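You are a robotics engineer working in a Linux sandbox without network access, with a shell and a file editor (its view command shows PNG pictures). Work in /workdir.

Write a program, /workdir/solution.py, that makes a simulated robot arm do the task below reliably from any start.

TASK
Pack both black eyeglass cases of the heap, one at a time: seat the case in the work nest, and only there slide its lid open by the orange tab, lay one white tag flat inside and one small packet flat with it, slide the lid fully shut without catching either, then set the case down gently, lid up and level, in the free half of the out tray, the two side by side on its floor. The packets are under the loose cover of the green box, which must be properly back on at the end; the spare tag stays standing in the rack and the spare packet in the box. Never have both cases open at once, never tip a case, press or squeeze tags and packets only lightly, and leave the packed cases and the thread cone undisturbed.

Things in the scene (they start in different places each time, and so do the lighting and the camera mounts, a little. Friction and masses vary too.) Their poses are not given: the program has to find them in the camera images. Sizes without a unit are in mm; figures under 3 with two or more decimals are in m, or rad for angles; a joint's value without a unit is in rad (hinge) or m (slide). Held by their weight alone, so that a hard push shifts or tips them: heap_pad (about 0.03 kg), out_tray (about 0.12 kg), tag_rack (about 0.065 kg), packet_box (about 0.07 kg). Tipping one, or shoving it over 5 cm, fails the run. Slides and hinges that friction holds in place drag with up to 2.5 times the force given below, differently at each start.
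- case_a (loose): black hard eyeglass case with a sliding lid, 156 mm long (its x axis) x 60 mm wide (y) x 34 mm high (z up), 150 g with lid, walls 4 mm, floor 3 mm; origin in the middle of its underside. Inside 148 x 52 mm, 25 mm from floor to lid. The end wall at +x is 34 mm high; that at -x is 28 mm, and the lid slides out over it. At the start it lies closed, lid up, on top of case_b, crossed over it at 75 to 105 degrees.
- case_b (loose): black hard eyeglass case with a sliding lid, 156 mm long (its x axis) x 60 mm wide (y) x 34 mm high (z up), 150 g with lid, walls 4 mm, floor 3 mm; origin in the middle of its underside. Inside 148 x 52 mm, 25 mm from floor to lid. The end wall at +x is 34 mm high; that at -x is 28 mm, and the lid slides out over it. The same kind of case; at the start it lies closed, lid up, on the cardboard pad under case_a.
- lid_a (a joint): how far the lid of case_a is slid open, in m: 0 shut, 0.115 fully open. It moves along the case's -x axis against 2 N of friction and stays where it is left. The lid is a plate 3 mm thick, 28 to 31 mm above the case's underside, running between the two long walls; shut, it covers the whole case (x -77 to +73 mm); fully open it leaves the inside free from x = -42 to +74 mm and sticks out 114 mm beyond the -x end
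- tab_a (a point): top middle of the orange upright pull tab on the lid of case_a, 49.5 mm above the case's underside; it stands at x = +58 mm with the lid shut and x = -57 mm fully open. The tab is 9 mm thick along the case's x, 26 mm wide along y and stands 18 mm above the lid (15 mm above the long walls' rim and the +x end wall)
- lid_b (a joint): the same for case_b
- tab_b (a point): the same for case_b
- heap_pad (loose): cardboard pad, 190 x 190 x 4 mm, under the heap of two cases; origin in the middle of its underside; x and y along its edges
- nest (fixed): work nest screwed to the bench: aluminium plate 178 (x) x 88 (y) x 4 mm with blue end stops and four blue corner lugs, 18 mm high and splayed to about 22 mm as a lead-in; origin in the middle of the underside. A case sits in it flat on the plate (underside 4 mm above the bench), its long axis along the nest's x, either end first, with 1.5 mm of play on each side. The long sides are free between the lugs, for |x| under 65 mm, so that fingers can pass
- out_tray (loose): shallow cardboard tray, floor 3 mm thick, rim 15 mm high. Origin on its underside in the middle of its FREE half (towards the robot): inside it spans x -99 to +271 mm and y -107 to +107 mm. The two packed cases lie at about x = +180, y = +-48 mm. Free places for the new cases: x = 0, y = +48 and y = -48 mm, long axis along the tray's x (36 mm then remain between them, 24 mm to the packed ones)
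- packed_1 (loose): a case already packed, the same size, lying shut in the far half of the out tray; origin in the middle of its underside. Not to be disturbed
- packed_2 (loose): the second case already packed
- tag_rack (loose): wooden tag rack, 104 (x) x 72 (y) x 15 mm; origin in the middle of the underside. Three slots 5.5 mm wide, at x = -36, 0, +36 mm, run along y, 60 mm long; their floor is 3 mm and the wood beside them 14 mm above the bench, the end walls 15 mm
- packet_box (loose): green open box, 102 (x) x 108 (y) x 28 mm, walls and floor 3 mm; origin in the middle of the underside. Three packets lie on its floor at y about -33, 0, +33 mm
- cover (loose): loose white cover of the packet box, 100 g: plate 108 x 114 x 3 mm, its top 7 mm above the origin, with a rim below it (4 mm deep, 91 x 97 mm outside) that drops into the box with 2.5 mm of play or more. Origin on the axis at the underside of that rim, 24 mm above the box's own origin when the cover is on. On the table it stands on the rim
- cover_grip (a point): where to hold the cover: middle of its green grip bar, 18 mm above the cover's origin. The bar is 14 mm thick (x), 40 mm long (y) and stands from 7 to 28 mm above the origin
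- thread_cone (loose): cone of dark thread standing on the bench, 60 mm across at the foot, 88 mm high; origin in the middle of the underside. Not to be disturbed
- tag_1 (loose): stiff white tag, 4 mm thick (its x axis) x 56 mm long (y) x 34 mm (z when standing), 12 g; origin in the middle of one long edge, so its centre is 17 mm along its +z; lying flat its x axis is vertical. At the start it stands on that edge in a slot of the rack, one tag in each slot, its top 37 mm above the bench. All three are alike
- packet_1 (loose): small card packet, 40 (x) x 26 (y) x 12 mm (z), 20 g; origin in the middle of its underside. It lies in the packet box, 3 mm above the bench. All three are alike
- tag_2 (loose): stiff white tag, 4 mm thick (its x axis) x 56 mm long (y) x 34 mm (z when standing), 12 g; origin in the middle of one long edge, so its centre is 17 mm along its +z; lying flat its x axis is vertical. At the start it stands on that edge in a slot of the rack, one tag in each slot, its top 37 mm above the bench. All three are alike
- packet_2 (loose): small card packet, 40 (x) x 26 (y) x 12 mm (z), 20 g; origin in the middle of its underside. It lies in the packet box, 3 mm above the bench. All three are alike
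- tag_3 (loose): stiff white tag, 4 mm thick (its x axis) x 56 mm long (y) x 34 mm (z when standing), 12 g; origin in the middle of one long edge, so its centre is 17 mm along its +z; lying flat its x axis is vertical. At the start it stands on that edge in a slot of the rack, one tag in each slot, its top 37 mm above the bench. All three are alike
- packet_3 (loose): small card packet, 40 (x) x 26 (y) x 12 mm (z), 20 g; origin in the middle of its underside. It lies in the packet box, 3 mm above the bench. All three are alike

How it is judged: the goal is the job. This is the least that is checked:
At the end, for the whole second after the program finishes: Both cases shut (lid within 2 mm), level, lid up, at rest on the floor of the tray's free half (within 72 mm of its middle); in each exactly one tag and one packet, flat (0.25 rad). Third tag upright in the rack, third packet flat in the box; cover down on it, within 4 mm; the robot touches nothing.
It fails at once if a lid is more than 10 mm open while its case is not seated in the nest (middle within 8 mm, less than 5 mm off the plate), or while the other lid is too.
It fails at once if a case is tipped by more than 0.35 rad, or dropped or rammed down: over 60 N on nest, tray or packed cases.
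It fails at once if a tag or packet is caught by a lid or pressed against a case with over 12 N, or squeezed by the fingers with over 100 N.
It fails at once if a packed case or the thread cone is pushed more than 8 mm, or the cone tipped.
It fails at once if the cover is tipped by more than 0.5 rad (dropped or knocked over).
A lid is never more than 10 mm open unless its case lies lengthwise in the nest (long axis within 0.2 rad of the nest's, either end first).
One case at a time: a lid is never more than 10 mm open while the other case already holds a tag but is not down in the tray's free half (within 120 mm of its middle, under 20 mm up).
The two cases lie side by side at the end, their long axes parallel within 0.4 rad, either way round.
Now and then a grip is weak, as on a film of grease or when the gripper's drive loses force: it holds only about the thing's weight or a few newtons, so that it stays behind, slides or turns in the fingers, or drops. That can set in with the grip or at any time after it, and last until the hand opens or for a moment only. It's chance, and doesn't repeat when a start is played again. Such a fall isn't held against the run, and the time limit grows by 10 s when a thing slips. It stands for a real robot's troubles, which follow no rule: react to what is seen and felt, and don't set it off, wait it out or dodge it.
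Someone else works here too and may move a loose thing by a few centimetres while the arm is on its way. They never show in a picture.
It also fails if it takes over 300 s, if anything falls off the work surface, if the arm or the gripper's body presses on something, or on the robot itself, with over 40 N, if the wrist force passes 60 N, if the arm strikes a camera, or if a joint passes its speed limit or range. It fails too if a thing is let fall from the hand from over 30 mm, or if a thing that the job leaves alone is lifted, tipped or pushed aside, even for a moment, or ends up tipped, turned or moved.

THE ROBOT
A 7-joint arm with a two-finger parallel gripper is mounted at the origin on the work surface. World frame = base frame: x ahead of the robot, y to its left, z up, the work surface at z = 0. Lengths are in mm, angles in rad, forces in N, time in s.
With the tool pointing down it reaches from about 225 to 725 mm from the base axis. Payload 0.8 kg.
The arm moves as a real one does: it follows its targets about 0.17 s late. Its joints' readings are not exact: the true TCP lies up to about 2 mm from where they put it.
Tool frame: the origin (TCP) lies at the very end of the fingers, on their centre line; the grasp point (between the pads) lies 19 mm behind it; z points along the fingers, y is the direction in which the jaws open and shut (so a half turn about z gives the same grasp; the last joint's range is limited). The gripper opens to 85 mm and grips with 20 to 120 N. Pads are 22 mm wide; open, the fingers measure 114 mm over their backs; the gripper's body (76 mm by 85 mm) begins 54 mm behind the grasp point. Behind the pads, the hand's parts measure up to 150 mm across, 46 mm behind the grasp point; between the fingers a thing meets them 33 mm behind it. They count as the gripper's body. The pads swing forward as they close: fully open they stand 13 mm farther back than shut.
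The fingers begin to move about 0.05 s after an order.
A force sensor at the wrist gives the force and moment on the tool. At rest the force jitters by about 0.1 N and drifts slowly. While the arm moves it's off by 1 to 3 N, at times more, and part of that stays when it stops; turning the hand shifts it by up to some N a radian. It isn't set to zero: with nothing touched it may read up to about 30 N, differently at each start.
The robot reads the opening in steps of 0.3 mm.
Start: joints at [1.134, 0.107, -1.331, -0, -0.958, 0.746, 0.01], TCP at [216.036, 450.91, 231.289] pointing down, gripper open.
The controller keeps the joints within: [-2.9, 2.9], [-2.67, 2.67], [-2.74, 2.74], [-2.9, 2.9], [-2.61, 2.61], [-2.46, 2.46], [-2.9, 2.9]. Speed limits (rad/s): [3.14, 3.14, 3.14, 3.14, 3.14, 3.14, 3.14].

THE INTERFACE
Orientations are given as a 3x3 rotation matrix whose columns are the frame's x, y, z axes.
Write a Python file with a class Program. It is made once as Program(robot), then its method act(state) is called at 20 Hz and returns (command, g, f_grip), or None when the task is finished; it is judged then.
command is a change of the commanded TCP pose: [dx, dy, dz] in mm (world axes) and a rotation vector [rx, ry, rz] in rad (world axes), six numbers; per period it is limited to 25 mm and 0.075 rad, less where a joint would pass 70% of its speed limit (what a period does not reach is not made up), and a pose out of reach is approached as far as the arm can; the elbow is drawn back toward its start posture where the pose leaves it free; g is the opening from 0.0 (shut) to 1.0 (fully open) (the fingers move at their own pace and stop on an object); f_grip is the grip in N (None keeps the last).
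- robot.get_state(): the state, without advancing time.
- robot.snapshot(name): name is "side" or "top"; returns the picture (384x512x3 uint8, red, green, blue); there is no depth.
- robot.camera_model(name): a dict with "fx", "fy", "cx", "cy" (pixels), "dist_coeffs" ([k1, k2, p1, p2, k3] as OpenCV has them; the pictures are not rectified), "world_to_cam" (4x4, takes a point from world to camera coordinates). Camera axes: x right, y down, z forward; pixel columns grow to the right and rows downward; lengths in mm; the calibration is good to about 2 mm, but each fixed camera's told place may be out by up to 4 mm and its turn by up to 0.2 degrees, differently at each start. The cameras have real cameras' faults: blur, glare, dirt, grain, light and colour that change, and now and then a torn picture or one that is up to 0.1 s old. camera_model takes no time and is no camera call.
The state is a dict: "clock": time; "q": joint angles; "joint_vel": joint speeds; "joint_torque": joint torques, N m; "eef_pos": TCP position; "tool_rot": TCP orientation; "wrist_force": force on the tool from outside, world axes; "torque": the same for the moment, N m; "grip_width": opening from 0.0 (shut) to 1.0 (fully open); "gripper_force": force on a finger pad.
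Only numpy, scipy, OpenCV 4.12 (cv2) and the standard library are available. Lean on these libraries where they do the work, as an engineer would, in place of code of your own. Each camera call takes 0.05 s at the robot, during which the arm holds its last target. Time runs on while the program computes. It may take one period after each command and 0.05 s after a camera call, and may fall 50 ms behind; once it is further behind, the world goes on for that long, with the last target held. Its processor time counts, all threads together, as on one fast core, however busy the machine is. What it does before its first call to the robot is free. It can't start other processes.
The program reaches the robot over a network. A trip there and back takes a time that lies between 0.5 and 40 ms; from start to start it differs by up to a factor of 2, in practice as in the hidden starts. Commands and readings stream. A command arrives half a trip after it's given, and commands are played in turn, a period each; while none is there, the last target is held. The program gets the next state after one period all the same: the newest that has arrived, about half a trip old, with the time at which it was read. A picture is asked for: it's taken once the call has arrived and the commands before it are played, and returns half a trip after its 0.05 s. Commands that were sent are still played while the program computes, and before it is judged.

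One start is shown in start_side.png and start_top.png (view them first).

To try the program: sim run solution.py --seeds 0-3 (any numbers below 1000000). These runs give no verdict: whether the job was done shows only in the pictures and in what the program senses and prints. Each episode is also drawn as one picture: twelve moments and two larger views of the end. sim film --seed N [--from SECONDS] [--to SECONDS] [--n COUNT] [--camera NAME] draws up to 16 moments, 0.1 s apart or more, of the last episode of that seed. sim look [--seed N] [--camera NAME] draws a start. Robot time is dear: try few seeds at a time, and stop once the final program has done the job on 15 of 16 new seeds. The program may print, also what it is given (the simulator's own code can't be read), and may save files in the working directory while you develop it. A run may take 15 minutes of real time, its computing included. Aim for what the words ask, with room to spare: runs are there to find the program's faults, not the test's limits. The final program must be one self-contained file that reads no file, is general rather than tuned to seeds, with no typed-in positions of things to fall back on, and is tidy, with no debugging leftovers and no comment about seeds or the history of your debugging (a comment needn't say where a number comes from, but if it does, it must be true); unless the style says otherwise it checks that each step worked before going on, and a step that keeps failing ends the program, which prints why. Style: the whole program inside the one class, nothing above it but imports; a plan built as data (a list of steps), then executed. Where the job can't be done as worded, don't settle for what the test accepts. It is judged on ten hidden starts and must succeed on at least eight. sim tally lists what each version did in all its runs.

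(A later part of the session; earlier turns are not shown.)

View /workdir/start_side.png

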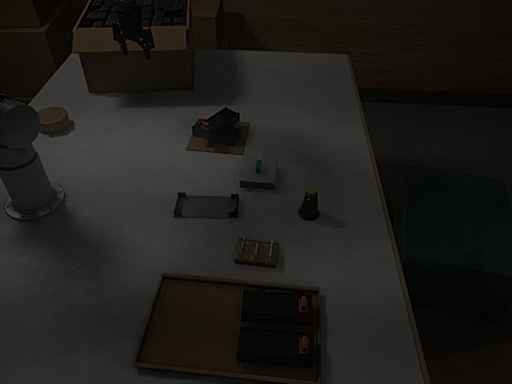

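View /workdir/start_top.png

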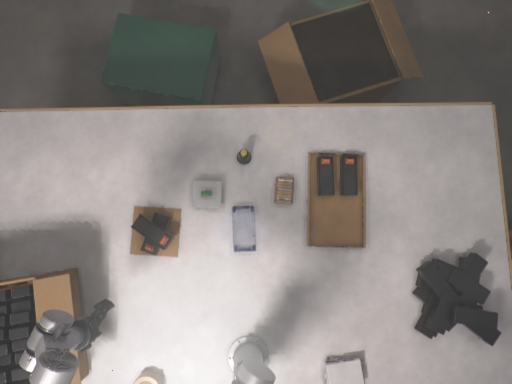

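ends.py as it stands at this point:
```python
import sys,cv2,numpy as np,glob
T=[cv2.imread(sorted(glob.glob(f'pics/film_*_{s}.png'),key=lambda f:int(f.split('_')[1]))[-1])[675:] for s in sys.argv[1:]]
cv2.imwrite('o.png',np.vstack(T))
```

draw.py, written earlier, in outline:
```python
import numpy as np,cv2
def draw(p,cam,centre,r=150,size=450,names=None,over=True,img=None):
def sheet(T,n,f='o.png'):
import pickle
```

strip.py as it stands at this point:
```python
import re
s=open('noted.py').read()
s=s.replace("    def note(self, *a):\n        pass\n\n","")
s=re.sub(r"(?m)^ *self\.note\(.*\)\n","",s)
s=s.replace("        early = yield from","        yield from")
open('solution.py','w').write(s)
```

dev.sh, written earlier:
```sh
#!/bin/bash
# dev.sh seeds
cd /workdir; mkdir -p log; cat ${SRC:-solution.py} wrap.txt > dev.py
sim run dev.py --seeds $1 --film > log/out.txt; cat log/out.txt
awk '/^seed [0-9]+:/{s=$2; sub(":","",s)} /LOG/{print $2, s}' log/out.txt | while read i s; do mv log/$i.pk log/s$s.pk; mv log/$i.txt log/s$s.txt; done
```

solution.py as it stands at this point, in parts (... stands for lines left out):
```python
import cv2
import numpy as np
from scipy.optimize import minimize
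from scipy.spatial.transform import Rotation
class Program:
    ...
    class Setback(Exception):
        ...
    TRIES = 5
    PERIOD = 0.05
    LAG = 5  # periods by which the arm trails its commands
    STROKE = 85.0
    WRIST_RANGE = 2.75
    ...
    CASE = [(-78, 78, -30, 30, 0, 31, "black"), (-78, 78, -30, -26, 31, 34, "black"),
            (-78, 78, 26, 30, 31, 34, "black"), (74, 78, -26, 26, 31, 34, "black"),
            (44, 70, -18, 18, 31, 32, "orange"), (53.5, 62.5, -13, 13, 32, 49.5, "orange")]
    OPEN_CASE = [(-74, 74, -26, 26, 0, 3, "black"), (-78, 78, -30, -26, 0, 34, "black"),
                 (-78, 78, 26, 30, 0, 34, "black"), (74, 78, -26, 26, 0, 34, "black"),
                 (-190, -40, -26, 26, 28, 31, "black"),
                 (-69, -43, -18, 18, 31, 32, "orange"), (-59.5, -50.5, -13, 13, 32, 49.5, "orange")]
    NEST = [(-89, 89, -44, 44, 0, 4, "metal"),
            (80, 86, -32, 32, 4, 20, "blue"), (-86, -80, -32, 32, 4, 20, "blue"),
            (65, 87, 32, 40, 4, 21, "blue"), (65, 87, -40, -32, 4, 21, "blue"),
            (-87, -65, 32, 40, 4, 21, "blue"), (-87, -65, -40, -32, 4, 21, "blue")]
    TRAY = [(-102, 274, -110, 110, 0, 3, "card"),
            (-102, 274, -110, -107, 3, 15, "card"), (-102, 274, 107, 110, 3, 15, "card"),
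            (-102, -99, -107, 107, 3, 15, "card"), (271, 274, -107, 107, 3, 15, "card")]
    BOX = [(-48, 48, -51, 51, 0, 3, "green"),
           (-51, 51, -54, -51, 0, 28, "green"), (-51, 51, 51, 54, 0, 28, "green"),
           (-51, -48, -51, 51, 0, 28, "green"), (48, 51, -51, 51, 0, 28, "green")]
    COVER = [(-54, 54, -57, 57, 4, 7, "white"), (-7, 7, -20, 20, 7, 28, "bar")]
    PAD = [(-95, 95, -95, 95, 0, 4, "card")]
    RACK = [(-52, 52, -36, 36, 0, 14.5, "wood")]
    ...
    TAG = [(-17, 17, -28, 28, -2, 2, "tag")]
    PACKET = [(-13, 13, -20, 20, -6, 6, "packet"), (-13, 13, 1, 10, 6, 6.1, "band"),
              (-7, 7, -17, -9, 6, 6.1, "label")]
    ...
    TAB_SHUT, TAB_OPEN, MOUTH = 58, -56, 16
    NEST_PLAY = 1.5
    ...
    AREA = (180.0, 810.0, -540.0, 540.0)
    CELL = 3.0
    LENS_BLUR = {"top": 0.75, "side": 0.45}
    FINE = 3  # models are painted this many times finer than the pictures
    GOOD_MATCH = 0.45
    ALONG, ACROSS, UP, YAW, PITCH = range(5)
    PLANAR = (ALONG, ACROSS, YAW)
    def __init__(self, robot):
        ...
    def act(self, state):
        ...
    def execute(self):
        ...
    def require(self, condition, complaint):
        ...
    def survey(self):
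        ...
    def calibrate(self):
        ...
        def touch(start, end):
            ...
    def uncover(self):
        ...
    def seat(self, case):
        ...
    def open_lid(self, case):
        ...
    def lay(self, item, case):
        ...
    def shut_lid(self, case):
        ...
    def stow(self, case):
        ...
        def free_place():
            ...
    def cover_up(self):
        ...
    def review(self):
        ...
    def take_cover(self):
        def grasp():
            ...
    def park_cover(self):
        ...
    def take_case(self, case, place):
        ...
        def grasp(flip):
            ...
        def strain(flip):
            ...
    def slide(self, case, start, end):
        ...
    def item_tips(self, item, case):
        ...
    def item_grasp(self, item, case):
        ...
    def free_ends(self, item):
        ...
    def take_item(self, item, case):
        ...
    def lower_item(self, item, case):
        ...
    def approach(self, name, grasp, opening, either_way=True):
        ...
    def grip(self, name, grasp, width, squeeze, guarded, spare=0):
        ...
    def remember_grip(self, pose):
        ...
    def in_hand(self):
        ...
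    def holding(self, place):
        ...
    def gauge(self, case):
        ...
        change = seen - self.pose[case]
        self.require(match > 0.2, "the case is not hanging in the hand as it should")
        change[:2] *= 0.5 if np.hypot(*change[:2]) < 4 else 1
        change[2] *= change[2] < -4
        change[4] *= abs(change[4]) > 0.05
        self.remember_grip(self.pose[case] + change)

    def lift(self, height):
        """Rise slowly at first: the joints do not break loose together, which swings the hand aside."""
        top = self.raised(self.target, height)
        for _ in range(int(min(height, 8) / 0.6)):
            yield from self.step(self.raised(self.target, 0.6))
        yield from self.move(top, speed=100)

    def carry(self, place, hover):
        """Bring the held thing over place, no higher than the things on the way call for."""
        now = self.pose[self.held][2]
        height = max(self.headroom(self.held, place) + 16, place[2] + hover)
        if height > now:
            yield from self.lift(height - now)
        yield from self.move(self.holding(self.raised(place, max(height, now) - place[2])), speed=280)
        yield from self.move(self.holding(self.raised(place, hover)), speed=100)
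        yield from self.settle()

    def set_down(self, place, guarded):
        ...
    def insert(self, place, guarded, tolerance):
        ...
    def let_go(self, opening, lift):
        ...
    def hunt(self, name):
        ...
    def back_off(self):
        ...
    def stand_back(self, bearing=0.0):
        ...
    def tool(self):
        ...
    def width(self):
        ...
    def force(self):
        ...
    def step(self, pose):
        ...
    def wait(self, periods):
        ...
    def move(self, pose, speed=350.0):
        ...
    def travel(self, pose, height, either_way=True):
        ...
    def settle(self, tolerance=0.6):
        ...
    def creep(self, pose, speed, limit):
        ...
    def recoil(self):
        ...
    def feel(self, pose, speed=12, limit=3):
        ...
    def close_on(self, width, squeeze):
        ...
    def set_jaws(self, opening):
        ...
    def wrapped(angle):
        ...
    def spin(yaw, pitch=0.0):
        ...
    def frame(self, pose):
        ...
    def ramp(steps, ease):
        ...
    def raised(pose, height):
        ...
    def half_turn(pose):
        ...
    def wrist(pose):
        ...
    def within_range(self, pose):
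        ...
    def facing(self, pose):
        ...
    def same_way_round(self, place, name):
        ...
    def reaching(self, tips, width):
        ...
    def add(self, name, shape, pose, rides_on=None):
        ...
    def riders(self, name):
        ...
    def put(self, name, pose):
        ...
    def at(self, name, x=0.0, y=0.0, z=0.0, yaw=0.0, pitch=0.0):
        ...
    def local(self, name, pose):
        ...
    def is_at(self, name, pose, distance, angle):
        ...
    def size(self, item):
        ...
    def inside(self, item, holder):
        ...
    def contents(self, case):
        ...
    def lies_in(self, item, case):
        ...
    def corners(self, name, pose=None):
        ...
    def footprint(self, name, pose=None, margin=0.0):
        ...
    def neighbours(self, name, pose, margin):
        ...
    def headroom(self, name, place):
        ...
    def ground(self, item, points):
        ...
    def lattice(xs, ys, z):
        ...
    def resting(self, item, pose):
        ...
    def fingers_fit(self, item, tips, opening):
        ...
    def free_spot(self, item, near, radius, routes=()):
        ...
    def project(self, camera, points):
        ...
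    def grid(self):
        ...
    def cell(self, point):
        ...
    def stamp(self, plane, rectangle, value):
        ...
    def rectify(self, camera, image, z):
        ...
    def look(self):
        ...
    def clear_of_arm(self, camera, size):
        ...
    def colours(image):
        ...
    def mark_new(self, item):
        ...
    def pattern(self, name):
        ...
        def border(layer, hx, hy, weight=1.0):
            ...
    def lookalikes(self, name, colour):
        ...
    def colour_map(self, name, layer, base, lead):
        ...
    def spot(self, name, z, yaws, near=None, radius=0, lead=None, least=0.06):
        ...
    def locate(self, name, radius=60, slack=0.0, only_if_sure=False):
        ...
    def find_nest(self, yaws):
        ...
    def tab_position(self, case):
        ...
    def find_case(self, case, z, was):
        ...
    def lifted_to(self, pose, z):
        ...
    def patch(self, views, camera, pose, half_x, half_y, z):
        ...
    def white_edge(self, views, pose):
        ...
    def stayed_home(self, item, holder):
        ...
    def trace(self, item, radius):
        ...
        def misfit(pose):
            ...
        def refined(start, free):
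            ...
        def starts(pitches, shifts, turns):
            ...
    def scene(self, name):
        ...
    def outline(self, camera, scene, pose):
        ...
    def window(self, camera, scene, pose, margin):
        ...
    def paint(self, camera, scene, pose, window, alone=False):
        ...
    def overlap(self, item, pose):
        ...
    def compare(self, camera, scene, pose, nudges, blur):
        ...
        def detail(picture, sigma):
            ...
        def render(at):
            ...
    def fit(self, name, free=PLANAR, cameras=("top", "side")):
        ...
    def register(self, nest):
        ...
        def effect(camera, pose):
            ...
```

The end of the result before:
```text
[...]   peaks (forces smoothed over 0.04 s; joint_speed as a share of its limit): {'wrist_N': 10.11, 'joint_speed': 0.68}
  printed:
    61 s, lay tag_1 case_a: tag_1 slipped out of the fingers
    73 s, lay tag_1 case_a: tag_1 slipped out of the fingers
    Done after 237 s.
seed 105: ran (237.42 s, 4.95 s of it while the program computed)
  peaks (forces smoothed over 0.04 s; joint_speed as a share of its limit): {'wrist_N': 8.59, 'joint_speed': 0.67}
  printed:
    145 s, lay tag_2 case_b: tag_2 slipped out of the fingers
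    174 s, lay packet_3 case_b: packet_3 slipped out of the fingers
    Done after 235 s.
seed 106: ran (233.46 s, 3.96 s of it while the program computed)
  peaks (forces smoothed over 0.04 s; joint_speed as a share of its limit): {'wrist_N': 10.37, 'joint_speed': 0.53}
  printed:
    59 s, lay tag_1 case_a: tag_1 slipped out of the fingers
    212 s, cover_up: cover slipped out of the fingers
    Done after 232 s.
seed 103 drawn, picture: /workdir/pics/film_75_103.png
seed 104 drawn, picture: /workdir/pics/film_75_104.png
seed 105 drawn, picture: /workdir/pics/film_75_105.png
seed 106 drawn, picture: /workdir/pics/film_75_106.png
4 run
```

```bash
cd /workdir && SRC=noted.py ./dev.sh 104-104; grep -n "grip 5[3-7]\|FAIL\|home" log/s104.txt; cat > g.py <<'E'
import pickle,sys,numpy as np,re
np.set_printoptions(precision=1,suppress=True,linewidth=200)
for s in sys.argv[1:]:
    L=pickle.load(open(f'log/s{s}/L.pk','rb'))
    for l in open(f'log/s{s}.txt'):
        w=l.split()
        if len(w)>2 and w[1]=='grip' and 53<float(w[2])<57.5:
            t=float(w[0]);print(s,l.strip());f0=None
            for st,tg,o in L[::3]:
                if t-1<st['clock']<t+1.8:
                    if f0 is None:f0=np.array(st['wrist_force'])
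                    print('  %.2f w %.1f f %.1f'%(st['clock'],st['grip_width']*85,st['gripper_force']),np.array(st['eef_pos']),np.array(st['wrist_force'])-f0)
E
python3 g.py 104
```

```text
seed 104: ran (215.61 s, 6.15 s of it while the program computed)
  peaks (forces smoothed over 0.04 s; joint_speed as a share of its limit): {'wrist_N': 10.31, 'joint_speed': 0.67}
  printed:
    Done after 213 s.
    LOG 18628
seed 104 drawn, picture: /workdir/pics/film_76_104.png
1 run
62:61.1 grip 53.92 20.76 [-0.23  0.14  0.46  0.    0.  ]
120:146.3 grip 53.92 20.82 [ 0.29  0.41  0.55  0.   -0.  ]
104 61.1 grip 53.92 20.76 [-0.23  0.14  0.46  0.    0.  ]
  60.11 w 69.0 f 0.0 [613.3 168.5  22.3] [0. 0. 0.]
  60.26 w 63.5 f 0.0 [613.3 168.4  22.2] [-0.1 -0.2 -0.3]
  60.41 w 59.1 f 0.1 [613.3 168.3  22.1] [ 0.1 -0.  -0. ]
  60.56 w 54.7 f 11.0 [613.4 168.3  22.3] [-0.2  0.  -0.1]
  60.71 w 53.9 f 20.8 [613.5 168.3  22.4] [-0.7 -0.3  1.4]
  60.86 w 53.9 f 20.8 [613.5 168.3  22.4] [-0.6 -0.6  1.3]
  61.01 w 53.9 f 20.7 [613.5 168.5  22.4] [-0.5 -0.3  1.7]
  61.16 w 53.9 f 20.8 [613.5 168.6  22.4] [-0.1 -0.9  2.4]
  61.31 w 53.9 f 20.8 [613.4 168.6  22.3] [ 0.  -0.6  2.4]
  61.46 w 53.6 f 21.0 [612.4 168.6  22.4] [ 0.4 -0.5  0.9]
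  61.61 w 53.6 f 21.1 [611.3 167.5  23.2] [-0.1 -0.4 -0.3]
  61.76 w 53.6 f 21.1 [611.5 167.8  25.6] [-0.3 -0.3 -0.3]
  61.91 w 53.6 f 21.2 [612.1 168.3  28.7] [ 0.   0.  -0.8]
  62.06 w 53.6 f 21.2 [612.3 168.   37.3] [-0.1  0.1  0.3]
  62.21 w 53.6 f 21.2 [613.8 169.   47.6] [ 0.2  0.2 -0. ]
  62.36 w 53.6 f 21.2 [611.8 166.7  57.6] [ 0.3 -1.2 -1. ]
  62.51 w 53.6 f 21.2 [613.5 167.9  77.5] [-0.1  0.   0.5]
  62.66 w 54.5 f 14.2 [613.3 168.1  84.9] [-0.1 -0.2  0.3]
  62.81 w 52.8 f 21.0 [611.6 166.5  84.7] [-0.2  0.1 -0.4]
104 146.3 grip 53.92 20.82 [ 0.29  0.41  0.55  0.   -0.  ]
  145.38 w 69.0 f 0.0 [648.9 167.   22.1] [0. 0. 0.]
  145.53 w 62.1 f 0.0 [649.2 167.2  22.2] [ 0.  -0.4  0.2]
  145.68 w 57.5 f 0.0 [649.3 167.3  22.2] [ 0.2 -0.   0.4]
  145.83 w 53.9 f 20.9 [649.4 167.3  22.5] [-0.2 -0.3  1.2]
  145.98 w 53.9 f 20.8 [649.5 167.3  22.5] [-0.4 -0.6  1.7]
  146.13 w 53.9 f 20.8 [649.5 167.3  22.5] [-0.4 -0.7  1.9]
  146.28 w 53.9 f 20.8 [649.5 167.4  22.4] [-0.1 -0.7  2.1]
  146.43 w 53.9 f 20.8 [649.5 167.4  22.4] [-0.3 -0.7  2.4]
  146.58 w 53.9 f 20.8 [649.2 167.4  22.4] [ 0.4 -0.7  2.3]
  146.73 w 53.9 f 21.0 [648.  167.3  22.5] [-0.2 -0.4 -0.2]
  146.88 w 53.9 f 21.1 [647.5 166.8  24.1] [-0.2 -0.3 -0.2]
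  147.03 w 53.9 f 21.1 [647.6 166.9  26.4] [ 0.2 -0.4 -0.3]
  147.18 w 53.9 f 21.1 [647.7 167.1  30.3] [ 0.  -0.6 -0.9]
  147.33 w 53.9 f 21.1 [649.1 167.3  41.7] [0.3 0.5 0.9]
  147.48 w 53.9 f 21.1 [648.7 167.   49.3] [ 0.1 -0.6 -0.5]
  147.63 w 53.9 f 21.1 [648.4 166.2  64.3] [ 0.2 -0.1 -0.1]
  147.78 w 53.9 f 21.1 [650.2 167.3  82.5] [0.3 0.1 0.2]
  147.93 w 53.9 f 21.1 [648.4 166.4  84.6] [ 0.1  0.2 -0.2]
  148.08 w 53.9 f 21.1 [647.1 164.8  85.3] [ 0.1 -0.4 -0.2]
```

```bash
cd /workdir && cat > g2.py <<'E'
import pickle,sys,numpy as np,re
np.set_printoptions(precision=1,suppress=True,linewidth=250)
for s in sys.argv[1:]:
    L=pickle.load(open(f'log/s{s}/L.pk','rb'))
    for l in open(f'log/s{s}.txt'):
        w=l.split()
        if len(w)>2 and w[1]=='grip' and 52<float(w[2])<57.5:
            t=float(w[0]);R=[]
            for st,tg,o in L:
                if st['clock']>t:
                    if o>0:break
                    R.append((st['grip_width']*85,st['gripper_force']))
            R=np.array(R);print(s,t,w[2],'w',R[:,0].min().round(1),R[:,0].max().round(1),'f',R[:,1].min().round(1),R[:,1].max().round(1),len(R),np.flatnonzero(abs(R[:,1]-21)>3)[:20])
E
python3 g2.py 3 4 5 6 7 8 9 10 11 12 13 14 15 104
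python3 - <<'E'
import pickle,numpy as np
L=pickle.load(open('/workdir/log/s104/L.pk','rb'))
for st,tg,o in L:
    if 62.4<st['clock']<63.4:print(round(st['clock'],2),round(st['grip_width']*85,1),round(st['gripper_force'],1),np.round(st['eef_pos'],1))
E
```

```text
3 53.3 53.92 w 53.9 53.9 f 21.0 21.2 149 []
3 132.1 53.92 w 53.9 53.9 f 21.0 21.1 147 []
4 68.2 53.65 w 51.7 57.8 f 0.0 21.1 49 [43 44 45 46 47 48]
4 86.5 54.19 w 54.2 54.2 f 21.2 21.3 113 []
4 169.7 53.65 w 51.7 57.8 f 0.0 21.1 26 [20 21 22 23 24 25]
4 197.8 54.19 w 54.2 54.2 f 20.6 20.8 122 []
5 70.3 53.92 w 52.0 58.0 f 0.0 21.2 49 [43 44 45 46 47 48]
6 53.4 53.92 w 53.9 53.9 f 20.9 21.2 150 []
6 149.1 53.92 w 53.6 53.9 f 20.9 21.2 149 []
7 56.1 53.92 w 53.6 53.9 f 20.9 21.2 147 []
7 145.0 53.65 w 53.6 53.6 f 21.0 21.3 148 []
8 58.7 53.92 w 53.9 53.9 f 20.9 21.2 149 []
8 137.3 53.92 w 53.9 53.9 f 21.0 21.2 149 []
9 55.3 53.92 w 53.9 53.9 f 21.0 21.2 153 []
9 130.5 53.92 w 53.9 53.9 f 21.0 21.1 152 []
10 57.9 53.92 w 53.9 53.9 f 20.9 21.2 152 []
10 141.8 53.92 w 53.9 53.9 f 20.9 21.1 154 []
11 57.8 53.92 w 53.9 53.9 f 21.0 21.1 163 []
11 141.2 53.92 w 53.9 53.9 f 21.0 21.1 161 []
12 57.6 53.92 w 53.6 53.9 f 20.8 21.3 159 []
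12 151.2 53.92 w 53.6 53.9 f 20.9 21.3 158 []
13 58.3 53.92 w 53.9 53.9 f 20.8 21.2 156 []
13 139.1 53.92 w 53.9 53.9 f 20.9 21.2 156 []
14 55.0 53.92 w 52.8 57.8 f 0.0 22.0 165 [ 9 10 11 12 13]
14 148.4 53.92 w 51.7 57.8 f 0.0 21.1 100 [94 95 96 97 98 99]
15 58.6 53.92 w 53.9 53.9 f 20.9 21.2 160 []
15 165.5 53.92 w 52.0 58.0 f 0.0 21.1 101 [ 95  96  97  98  99 100]
104 61.1 53.92 w 52.8 55.6 f 1.4 21.9 157 [29 30 31]
104 146.3 53.92 w 53.9 53.9 f 20.8 21.3 157 []
62.41 53.6 21.2 [612.4 167.3  64.3]
62.46 53.6 21.2 [613.  167.7  71.3]
62.51 53.6 21.2 [613.5 167.9  77.5]
62.56 54.2 12.2 [614.  168.3  82.1]
62.61 55.6 1.4 [613.9 168.6  84.4]
62.66 54.5 14.2 [613.3 168.1  84.9]
62.71 53.1 21.0 [612.5 167.4  84.6]
62.76 52.8 21.0 [611.9 166.9  84.3]
62.81 52.8 21.0 [611.6 166.5  84.7]
62.86 52.8 21.0 [611.5 166.1  85.6]
62.91 52.8 21.0 [611.5 165.5  86.6]
62.96 52.8 21.0 [610.9 164.5  86.9]
63.01 52.8 21.0 [609.8 162.7  86.7]
63.06 52.8 21.0 [608.5 160.5  86.3]
63.11 52.8 21.0 [607.  158.   86.1]
63.16 52.8 21.0 [605.5 155.4  86.1]
63.21 52.8 21.0 [603.8 152.3  86.1]
63.26 52.8 21.0 [601.9 149.   86.1]
63.31 52.8 21.0 [599.7 145.3  86. ]
63.36 52.8 21.0 [597.4 141.4  86. ]
```

```bash
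cd /workdir && sim film --seed 106 --from 57.6 --to 59.4 --n 4 --camera side; python3 ends.py 103 105 106; sim tally | tail -3
```

View /workdir/o.png

```text
picture: /workdir/pics/part_4_106.png
version 15, solution.py: 4 runs, on seeds 100-103; peak wrist force 10 N, highest fall 1 mm, largest shift of a thing to be left alone 3 mm
version 16, solution.py as it stands: 4 runs, on seeds 103-106; peak wrist force 10 N, highest fall 1 mm, largest shift of a thing to be left alone 4 mm
version 17, dev.py: 1 runs, on seeds 104; peak wrist force 10 N, highest fall 1 mm, largest shift of a thing to be left alone 3 mm
```

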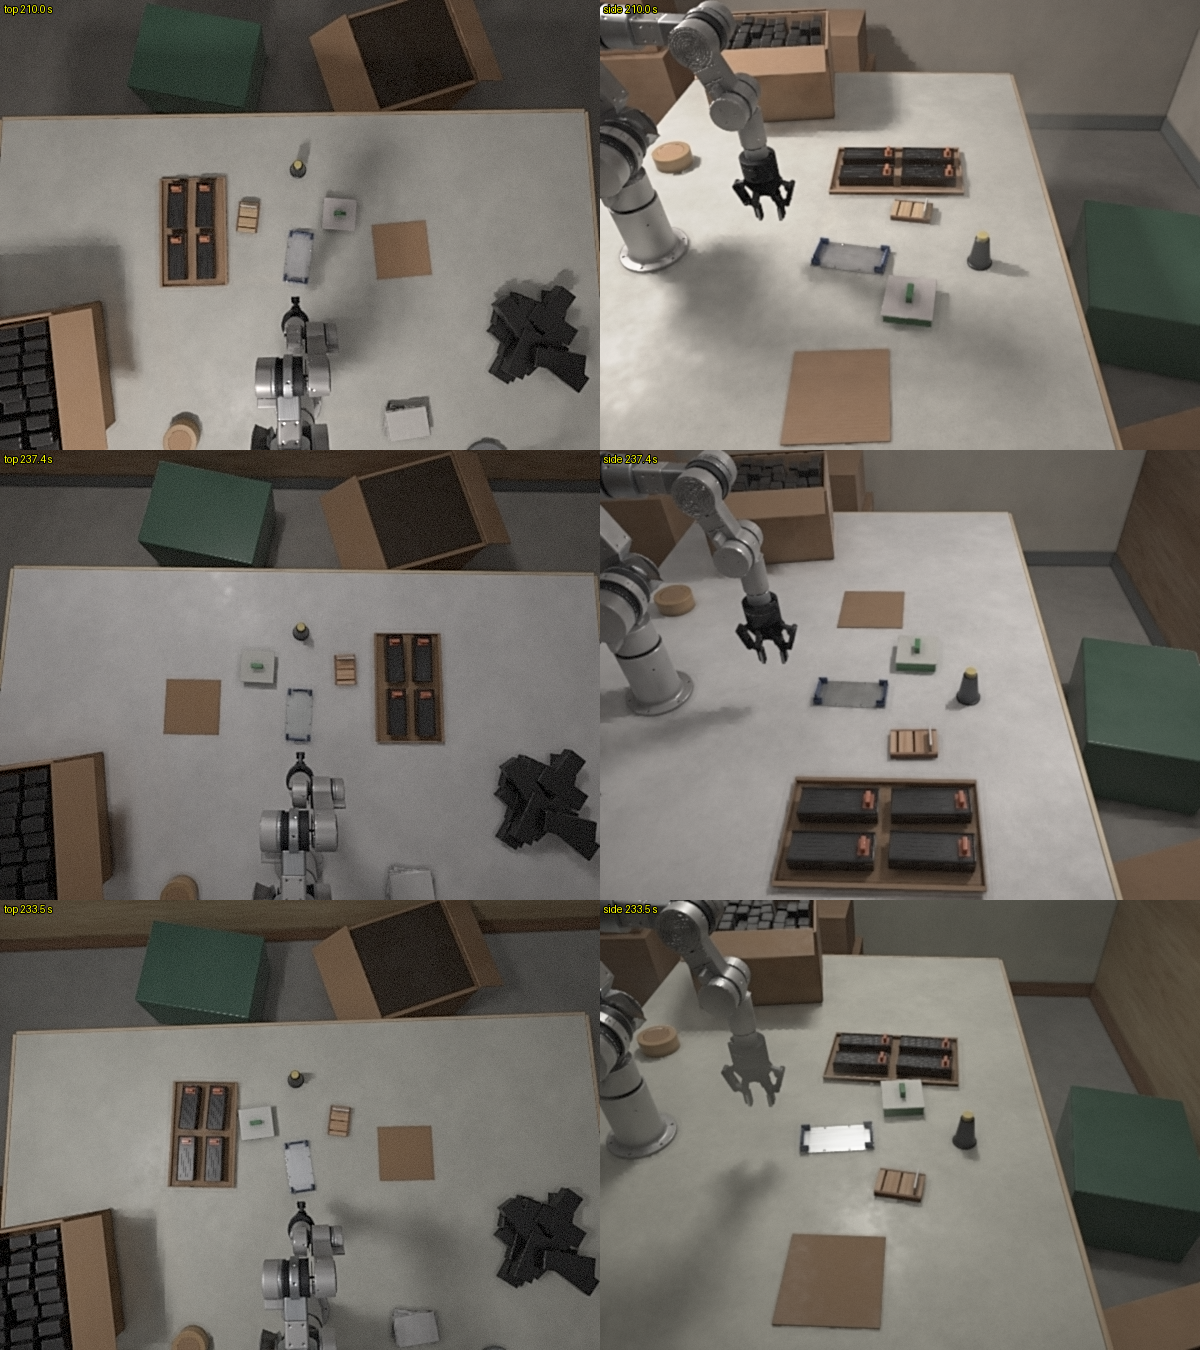

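```bash
cd /workdir && cat > sh.py <<'E'
from draw import *
import glob,sys
for s in sys.argv[1:]:
    n=len(glob.glob(f'log/s{s}/[0-9]*.pk'));a=load(s,0);b=load(s,n-1);a.cameras=b.cameras
    out=[]
    for k in('rack','tray','packed_1','packed_2','pad'):
        a.put(k,a.fit(k)[0]);b.put(k,a.pose[k]);b.put(k,b.fit(k)[0]);out.append(f'{k} {(b.pose[k]-a.pose[k])[[0,1,3]]}')
    c=load(s,3);c.put('box',c.fit('box')[0]);d=load(s,n-3);d.put('box',d.fit('box')[0])
    print(s,*out,'box',(d.pose['box']-c.pose['box'])[[0,1,3]])
    L=pickle.load(open(f'log/s{s}/L.pk','rb'))
    for l in open(f'log/s{s}.txt'):
        w=l.split()
        if len(w)>2 and w[1]=='grip' and 52<float(w[2])<57.5:
            t=float(w[0]);P=np.array([st['eef_pos'] for st,tg,o in L if t<st['clock']<t+1.3]);u=P[0,:2]/np.hypot(*P[0,:2]);D=P-P[0]
            print('   r',(D[::2,:2]@u).round(1),'\n   t',(D[::2,:2]@[-u[1],u[0]]).round(1),'\n   z',D[::2,2].round(1))
E
python3 sh.py 104 14 15 11
```

```text
Traceback (most recent call last):
  File "/workdir/sh.py", line 7, in <module>
    a.put(k,a.fit(k)[0]);b.put(k,a.pose[k]);b.put(k,b.fit(k)[0]);out.append(f'{k} {(b.pose[k]-a.pose[k])[[0,1,3]]}')
            ~~~~~^^^
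  File "/workdir/solution.py", line 1274, in fit
    scene, pose = self.scene(name), self.pose[name]
                  ~~~~~~~~~~^^^^^^
  File "/workdir/solution.py", line 1157, in scene
    names = group + [other for other in self.neighbours(name, self.pose[name], 12) if other not in group]
                                                              ~~~~~~~~~^^^^^^
KeyError: 'rack'
```

```bash
cd /workdir && sed -i 's/a.cameras=b.cameras/a.cameras=b.cameras;z=load(s,1);a.pose,a.shape,a.rides_on=z.pose,z.shape,z.rides_on/' sh.py; python3 sh.py 104 14 15 11
```

```text
104 rack [-0.91  0.99  0.01] tray [ 0.09 -0.51  0.  ] packed_1 [ 0.01 -0.01 -0.  ] packed_2 [ 0.01 -0.    0.  ] pad [-3.02 -1.73 -0.  ] box [ 0.61  0.01 -0.  ]
   r [ 0.  -0.  -0.1 -0.7 -1.7 -2.4 -2.2 -1.8 -1.4 -1.8 -0.4  0.4 -2.2] 
   t [ 0.   0.   0.   0.2  0.2 -0.4 -0.1 -0.1  0.1 -0.2 -0.   0.4 -1.2] 
   z [ 0.  -0.  -0.   0.   0.1  0.8  2.4  4.2  6.3 10.8 19.4 25.2 29.9]
   r [ 0.  -0.  -0.1 -0.6 -1.5 -2.2 -2.  -2.  -1.5 -1.8 -0.4  0.5 -2.2] 
   t [ 0.   0.   0.   0.2  0.4 -0.2  0.2 -0.   0.4 -0.1  0.   0.5 -1. ] 
   z [ 0.  -0.  -0.   0.   0.1  0.8  2.5  4.   6.2 10.7 19.3 25.3 29.7]
14 rack [-2.33  3.54  0.  ] tray [ 0.27 -0.96  0.  ] packed_1 [ 0.02 -0.06 -0.  ] packed_2 [ 0.16 -0.07 -0.  ] pad [-1.31  0.38  0.  ] box [-1.69 -0.    0.02]
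   r [ 0.  -0.  -0.1 -0.9 -2.  -2.8 -2.3 -2.4 -2.3 -2.5 -0.5  0.1 -2.8] 
   t [ 0.   0.   0.   0.1  0.1 -0.4 -0.2 -0.4 -0.4 -0.7 -0.4 -0.2 -1. ] 
   z [ 0.  -0.  -0.   0.   0.1  0.6  2.5  3.8  5.7 10.7 19.7 25.3 29.9]
   r [ 0.  -0.  -0.3 -1.2 -2.4 -2.2 -2.2 -2.3 -2.5 -1.5  0.6 -1.5 -2.3] 
   t [ 0.  -0.   0.   0.1 -0.   0.1  0.1 -0.2 -0.4 -0.4 -0.  -0.5 -0.8] 
   z [ 0.  -0.  -0.   0.1  0.2  1.8  3.3  4.5  7.6 15.2 23.5 26.9 35.7]
15 rack [-3.44  0.83  0.01] tray [-0.02 -0.49  0.  ] packed_1 [ 0.01 -0.03  0.  ] packed_2 [ 0.01  0.01 -0.  ] pad [-2.57 -0.75  0.  ] box [-1.22  0.78  0.01]
   r [ 0.  -0.  -0.4 -1.4 -2.2 -1.8 -1.9 -2.  -3.1 -2.1  0.5 -1.7 -2.4] 
   t [ 0.   0.  -0.  -0.2  0.1  0.1  0.2  0.3  0.4  0.5  0.2  0.4  0.7] 
   z [ 0.  -0.   0.   0.1  0.6  2.4  3.7  4.9  7.  14.6 23.4 26.6 35.8]
   r [ 0.  -0.  -0.1 -0.6 -1.8 -2.2 -1.7 -2.  -2.3 -3.1 -0.7  0.2 -2.9] 
   t [ 0.   0.   0.  -0.1  0.  -0.1 -0.3 -0.1  0.   0.4  0.2  0.1  0.6] 
   z [ 0.  -0.  -0.   0.   0.1  1.   3.1  4.2  5.5  9.8 19.4 25.4 29.6]
11 rack [-2.13  0.44 -0.  ] tray [ 0.01 -0.33  0.  ] packed_1 [-0.4   0.11 -0.  ] packed_2 [-0.56  0.03 -0.  ] pad [-3.12 -2.09 -0.01] box [-0.91  0.01 -0.01]
   r [ 0.  -0.  -0.1 -1.1 -2.5 -2.1 -2.4 -1.3 -0.6 -0.4 -1.3 -2.8 -0.5] 
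   t [ 0.  -0.   0.  -0.  -0.1 -0.2  0.1  0.1  0.2  0.2  0.2  0.5  0.3] 
   z [ 0.  -0.  -0.   0.   1.9  6.6 10.8 16.4 21.3 24.1 25.1 30.2 44.1]
   r [ 0.  -0.  -0.8 -2.7 -2.1 -2.5 -1.7 -0.7 -0.4 -1.3 -2.9 -0.6  1.4] 
   t [ 0.   0.  -0.  -0.  -0.6 -0.3 -0.2 -0.1  0.   0.1  0.3  0.2  0.1] 
   z [ 0.  -0.   0.   1.3  6.3 10.5 15.9 21.2 24.  24.9 29.8 43.9 57.9]
```

```bash
cd /workdir && python3 - <<'E'
s=open('noted.py').read()
a=s.index('    def lift(');b=s.index('    def carry(')
s=s[:a]+'''    def lift(self, height):
        """Rise slowly at first and lean outwards: the joints do not break loose together,
        which would swing the hand towards the base and drag along what the held thing stands in."""
        start = self.target
        outwards = np.array([*start[:2], 0, 0, 0]) / np.hypot(*start[:2])
        for risen in np.arange(0.6, min(height, 8), 0.6):
            yield from self.step(self.raised(start, risen) + outwards * min(risen / 2, 2.2))
        yield from self.move(self.raised(start, height), speed=100)

'''+s[b:]
open('noted.py','w').write(s)
E
python3 strip.py; cat inject.txt; SRC=noted.py ./dev.sh 44-45; python3 sh.py 44 45; sim tally | tail -2
```

```text
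{}
seed 44: ran (210.82 s, 4.18 s of it while the program computed)
  peaks (forces smoothed over 0.04 s; joint_speed as a share of its limit): {'wrist_N': 9.45, 'joint_speed': 0.68}
  printed:
    Done after 209 s.
    LOG 70814
seed 45: ran (210.84 s, 4.59 s of it while the program computed)
  peaks (forces smoothed over 0.04 s; joint_speed as a share of its limit): {'wrist_N': 7.82, 'joint_speed': 0.62}
  printed:
    Done after 209 s.
    LOG 45795
seed 44 drawn, picture: /workdir/pics/film_78_44.png
seed 45 drawn, picture: /workdir/pics/film_78_45.png
2 run
44 rack [1.83 0.04 0.  ] tray [-0.17  0.48 -0.  ] packed_1 [ 0.03  0.06 -0.  ] packed_2 [-0.02 -0.06 -0.  ] pad [-1.43 -1.93 -0.  ] box [-0.18 -1.   -0.01]
   r [ 0.   0.   0.   0.   0.5  1.   1.6  1.8  1.5  0.5  1.   0.8 -1.7] 
   t [ 0.   0.   0.  -0.3 -0.5 -0.2 -0.2 -0.1  0.   0.4  0.1 -0.2  1. ] 
   z [ 0.  -0.   0.   0.2  1.   2.4  4.3  5.8  7.4 12.2 20.6 25.7 31.1]
   r [ 0.  -0.  -0.2 -0.4 -0.5 -0.1  0.9  1.2  0.3  0.2  1.2 -1.  -1.8] 
   t [ 0.  -0.  -0.1 -0.3 -0.4  0.  -0.1  0.1  0.4  0.5 -0.   0.5  1.1] 
   z [ 0.   0.  -0.   0.   0.1  1.6  4.1  5.8  8.5 15.9 23.8 27.3 36.5]
45 rack [2.41 3.97 0.  ] tray [ 0.15  0.64 -0.  ] packed_1 [ 0.03  0.22 -0.  ] packed_2 [-0.1  -0.19 -0.  ] pad [-1.03 -0.04 -0.  ] box [ 0.43 -0.61 -0.02]
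   r [ 0.  -0.  -0.3 -0.3 -0.5 -0.7  0.6  1.   0.1  0.1  1.2 -1.1 -2. ] 
   t [ 0.   0.   0.1  0.4  0.2 -0.7 -0.3 -0.4 -0.7 -0.7 -0.1 -0.7 -1.4] 
   z [ 0.  -0.  -0.1 -0.   0.1  1.   3.7  5.6  8.4 15.7 23.6 27.1 36.2]
   r [ 0.   0.  -0.1 -0.2 -0.3 -0.9 -0.5  0.8  0.7 -0.3  0.5  0.6 -2.4] 
   t [ 0.  -0.   0.1  0.4  0.7  0.3 -0.2  0.  -0.2 -0.7 -0.2  0.1 -1.2] 
   z [ 0.  -0.  -0.  -0.   0.   0.1  1.8  4.6  6.4 11.2 20.1 25.6 30.3]
version 18, dev.py: 2 runs, on seeds 44-45; peak wrist force 9 N, highest fall 1 mm, largest shift of a thing to be left alone 2 mm
The program as it stands hasn't run.
```

```bash
cd /workdir && sed -i 's/min(risen \/ 2, 2.2)/min(risen \/ 2, 1.5)/' noted.py && python3 strip.py && awk 'length>120' solution.py; sim run solution.py --seeds 107-110; sim tally | tail -1; python3 ends.py 107 108 109 110
```

View /workdir/o.png

```text
seed 107: ran (225.46 s, 4.54 s of it while the program computed)
  peaks (forces smoothed over 0.04 s; joint_speed as a share of its limit): {'wrist_N': 7.99, 'joint_speed': 0.68}
  printed:
    35 s, seat case_a: case_a slipped out of the fingers
    Done after 224 s.
seed 108: ran (220.52 s, 5.01 s of it while the program computed)
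  peaks (forces smoothed over 0.04 s; joint_speed as a share of its limit): {'wrist_N': 8.51, 'joint_speed': 0.45}
  printed:
    184 s, stow case_b: case_b slipped out of the fingers
    Done after 219 s.
seed 109: ran (211.32 s, 3.32 s of it while the program computed)
  peaks (forces smoothed over 0.04 s; joint_speed as a share of its limit): {'wrist_N': 9.94, 'joint_speed': 0.66}
  printed:
    Done after 210 s.
seed 110: ran (207.97 s, 3.52 s of it while the program computed)
  peaks (forces smoothed over 0.04 s; joint_speed as a share of its limit): {'wrist_N': 8.31, 'joint_speed': 0.5}
  printed:
    Done after 206 s.
seed 107 drawn, picture: /workdir/pics/film_82_107.png
seed 108 drawn, picture: /workdir/pics/film_82_108.png
seed 109 drawn, picture: /workdir/pics/film_82_109.png
seed 110 drawn, picture: /workdir/pics/film_82_110.png
4 run
version 19, solution.py as it stands: 4 runs, on seeds 107-110; peak wrist force 10 N, highest fall 1 mm, largest shift of a thing to be left alone 1 mm
```

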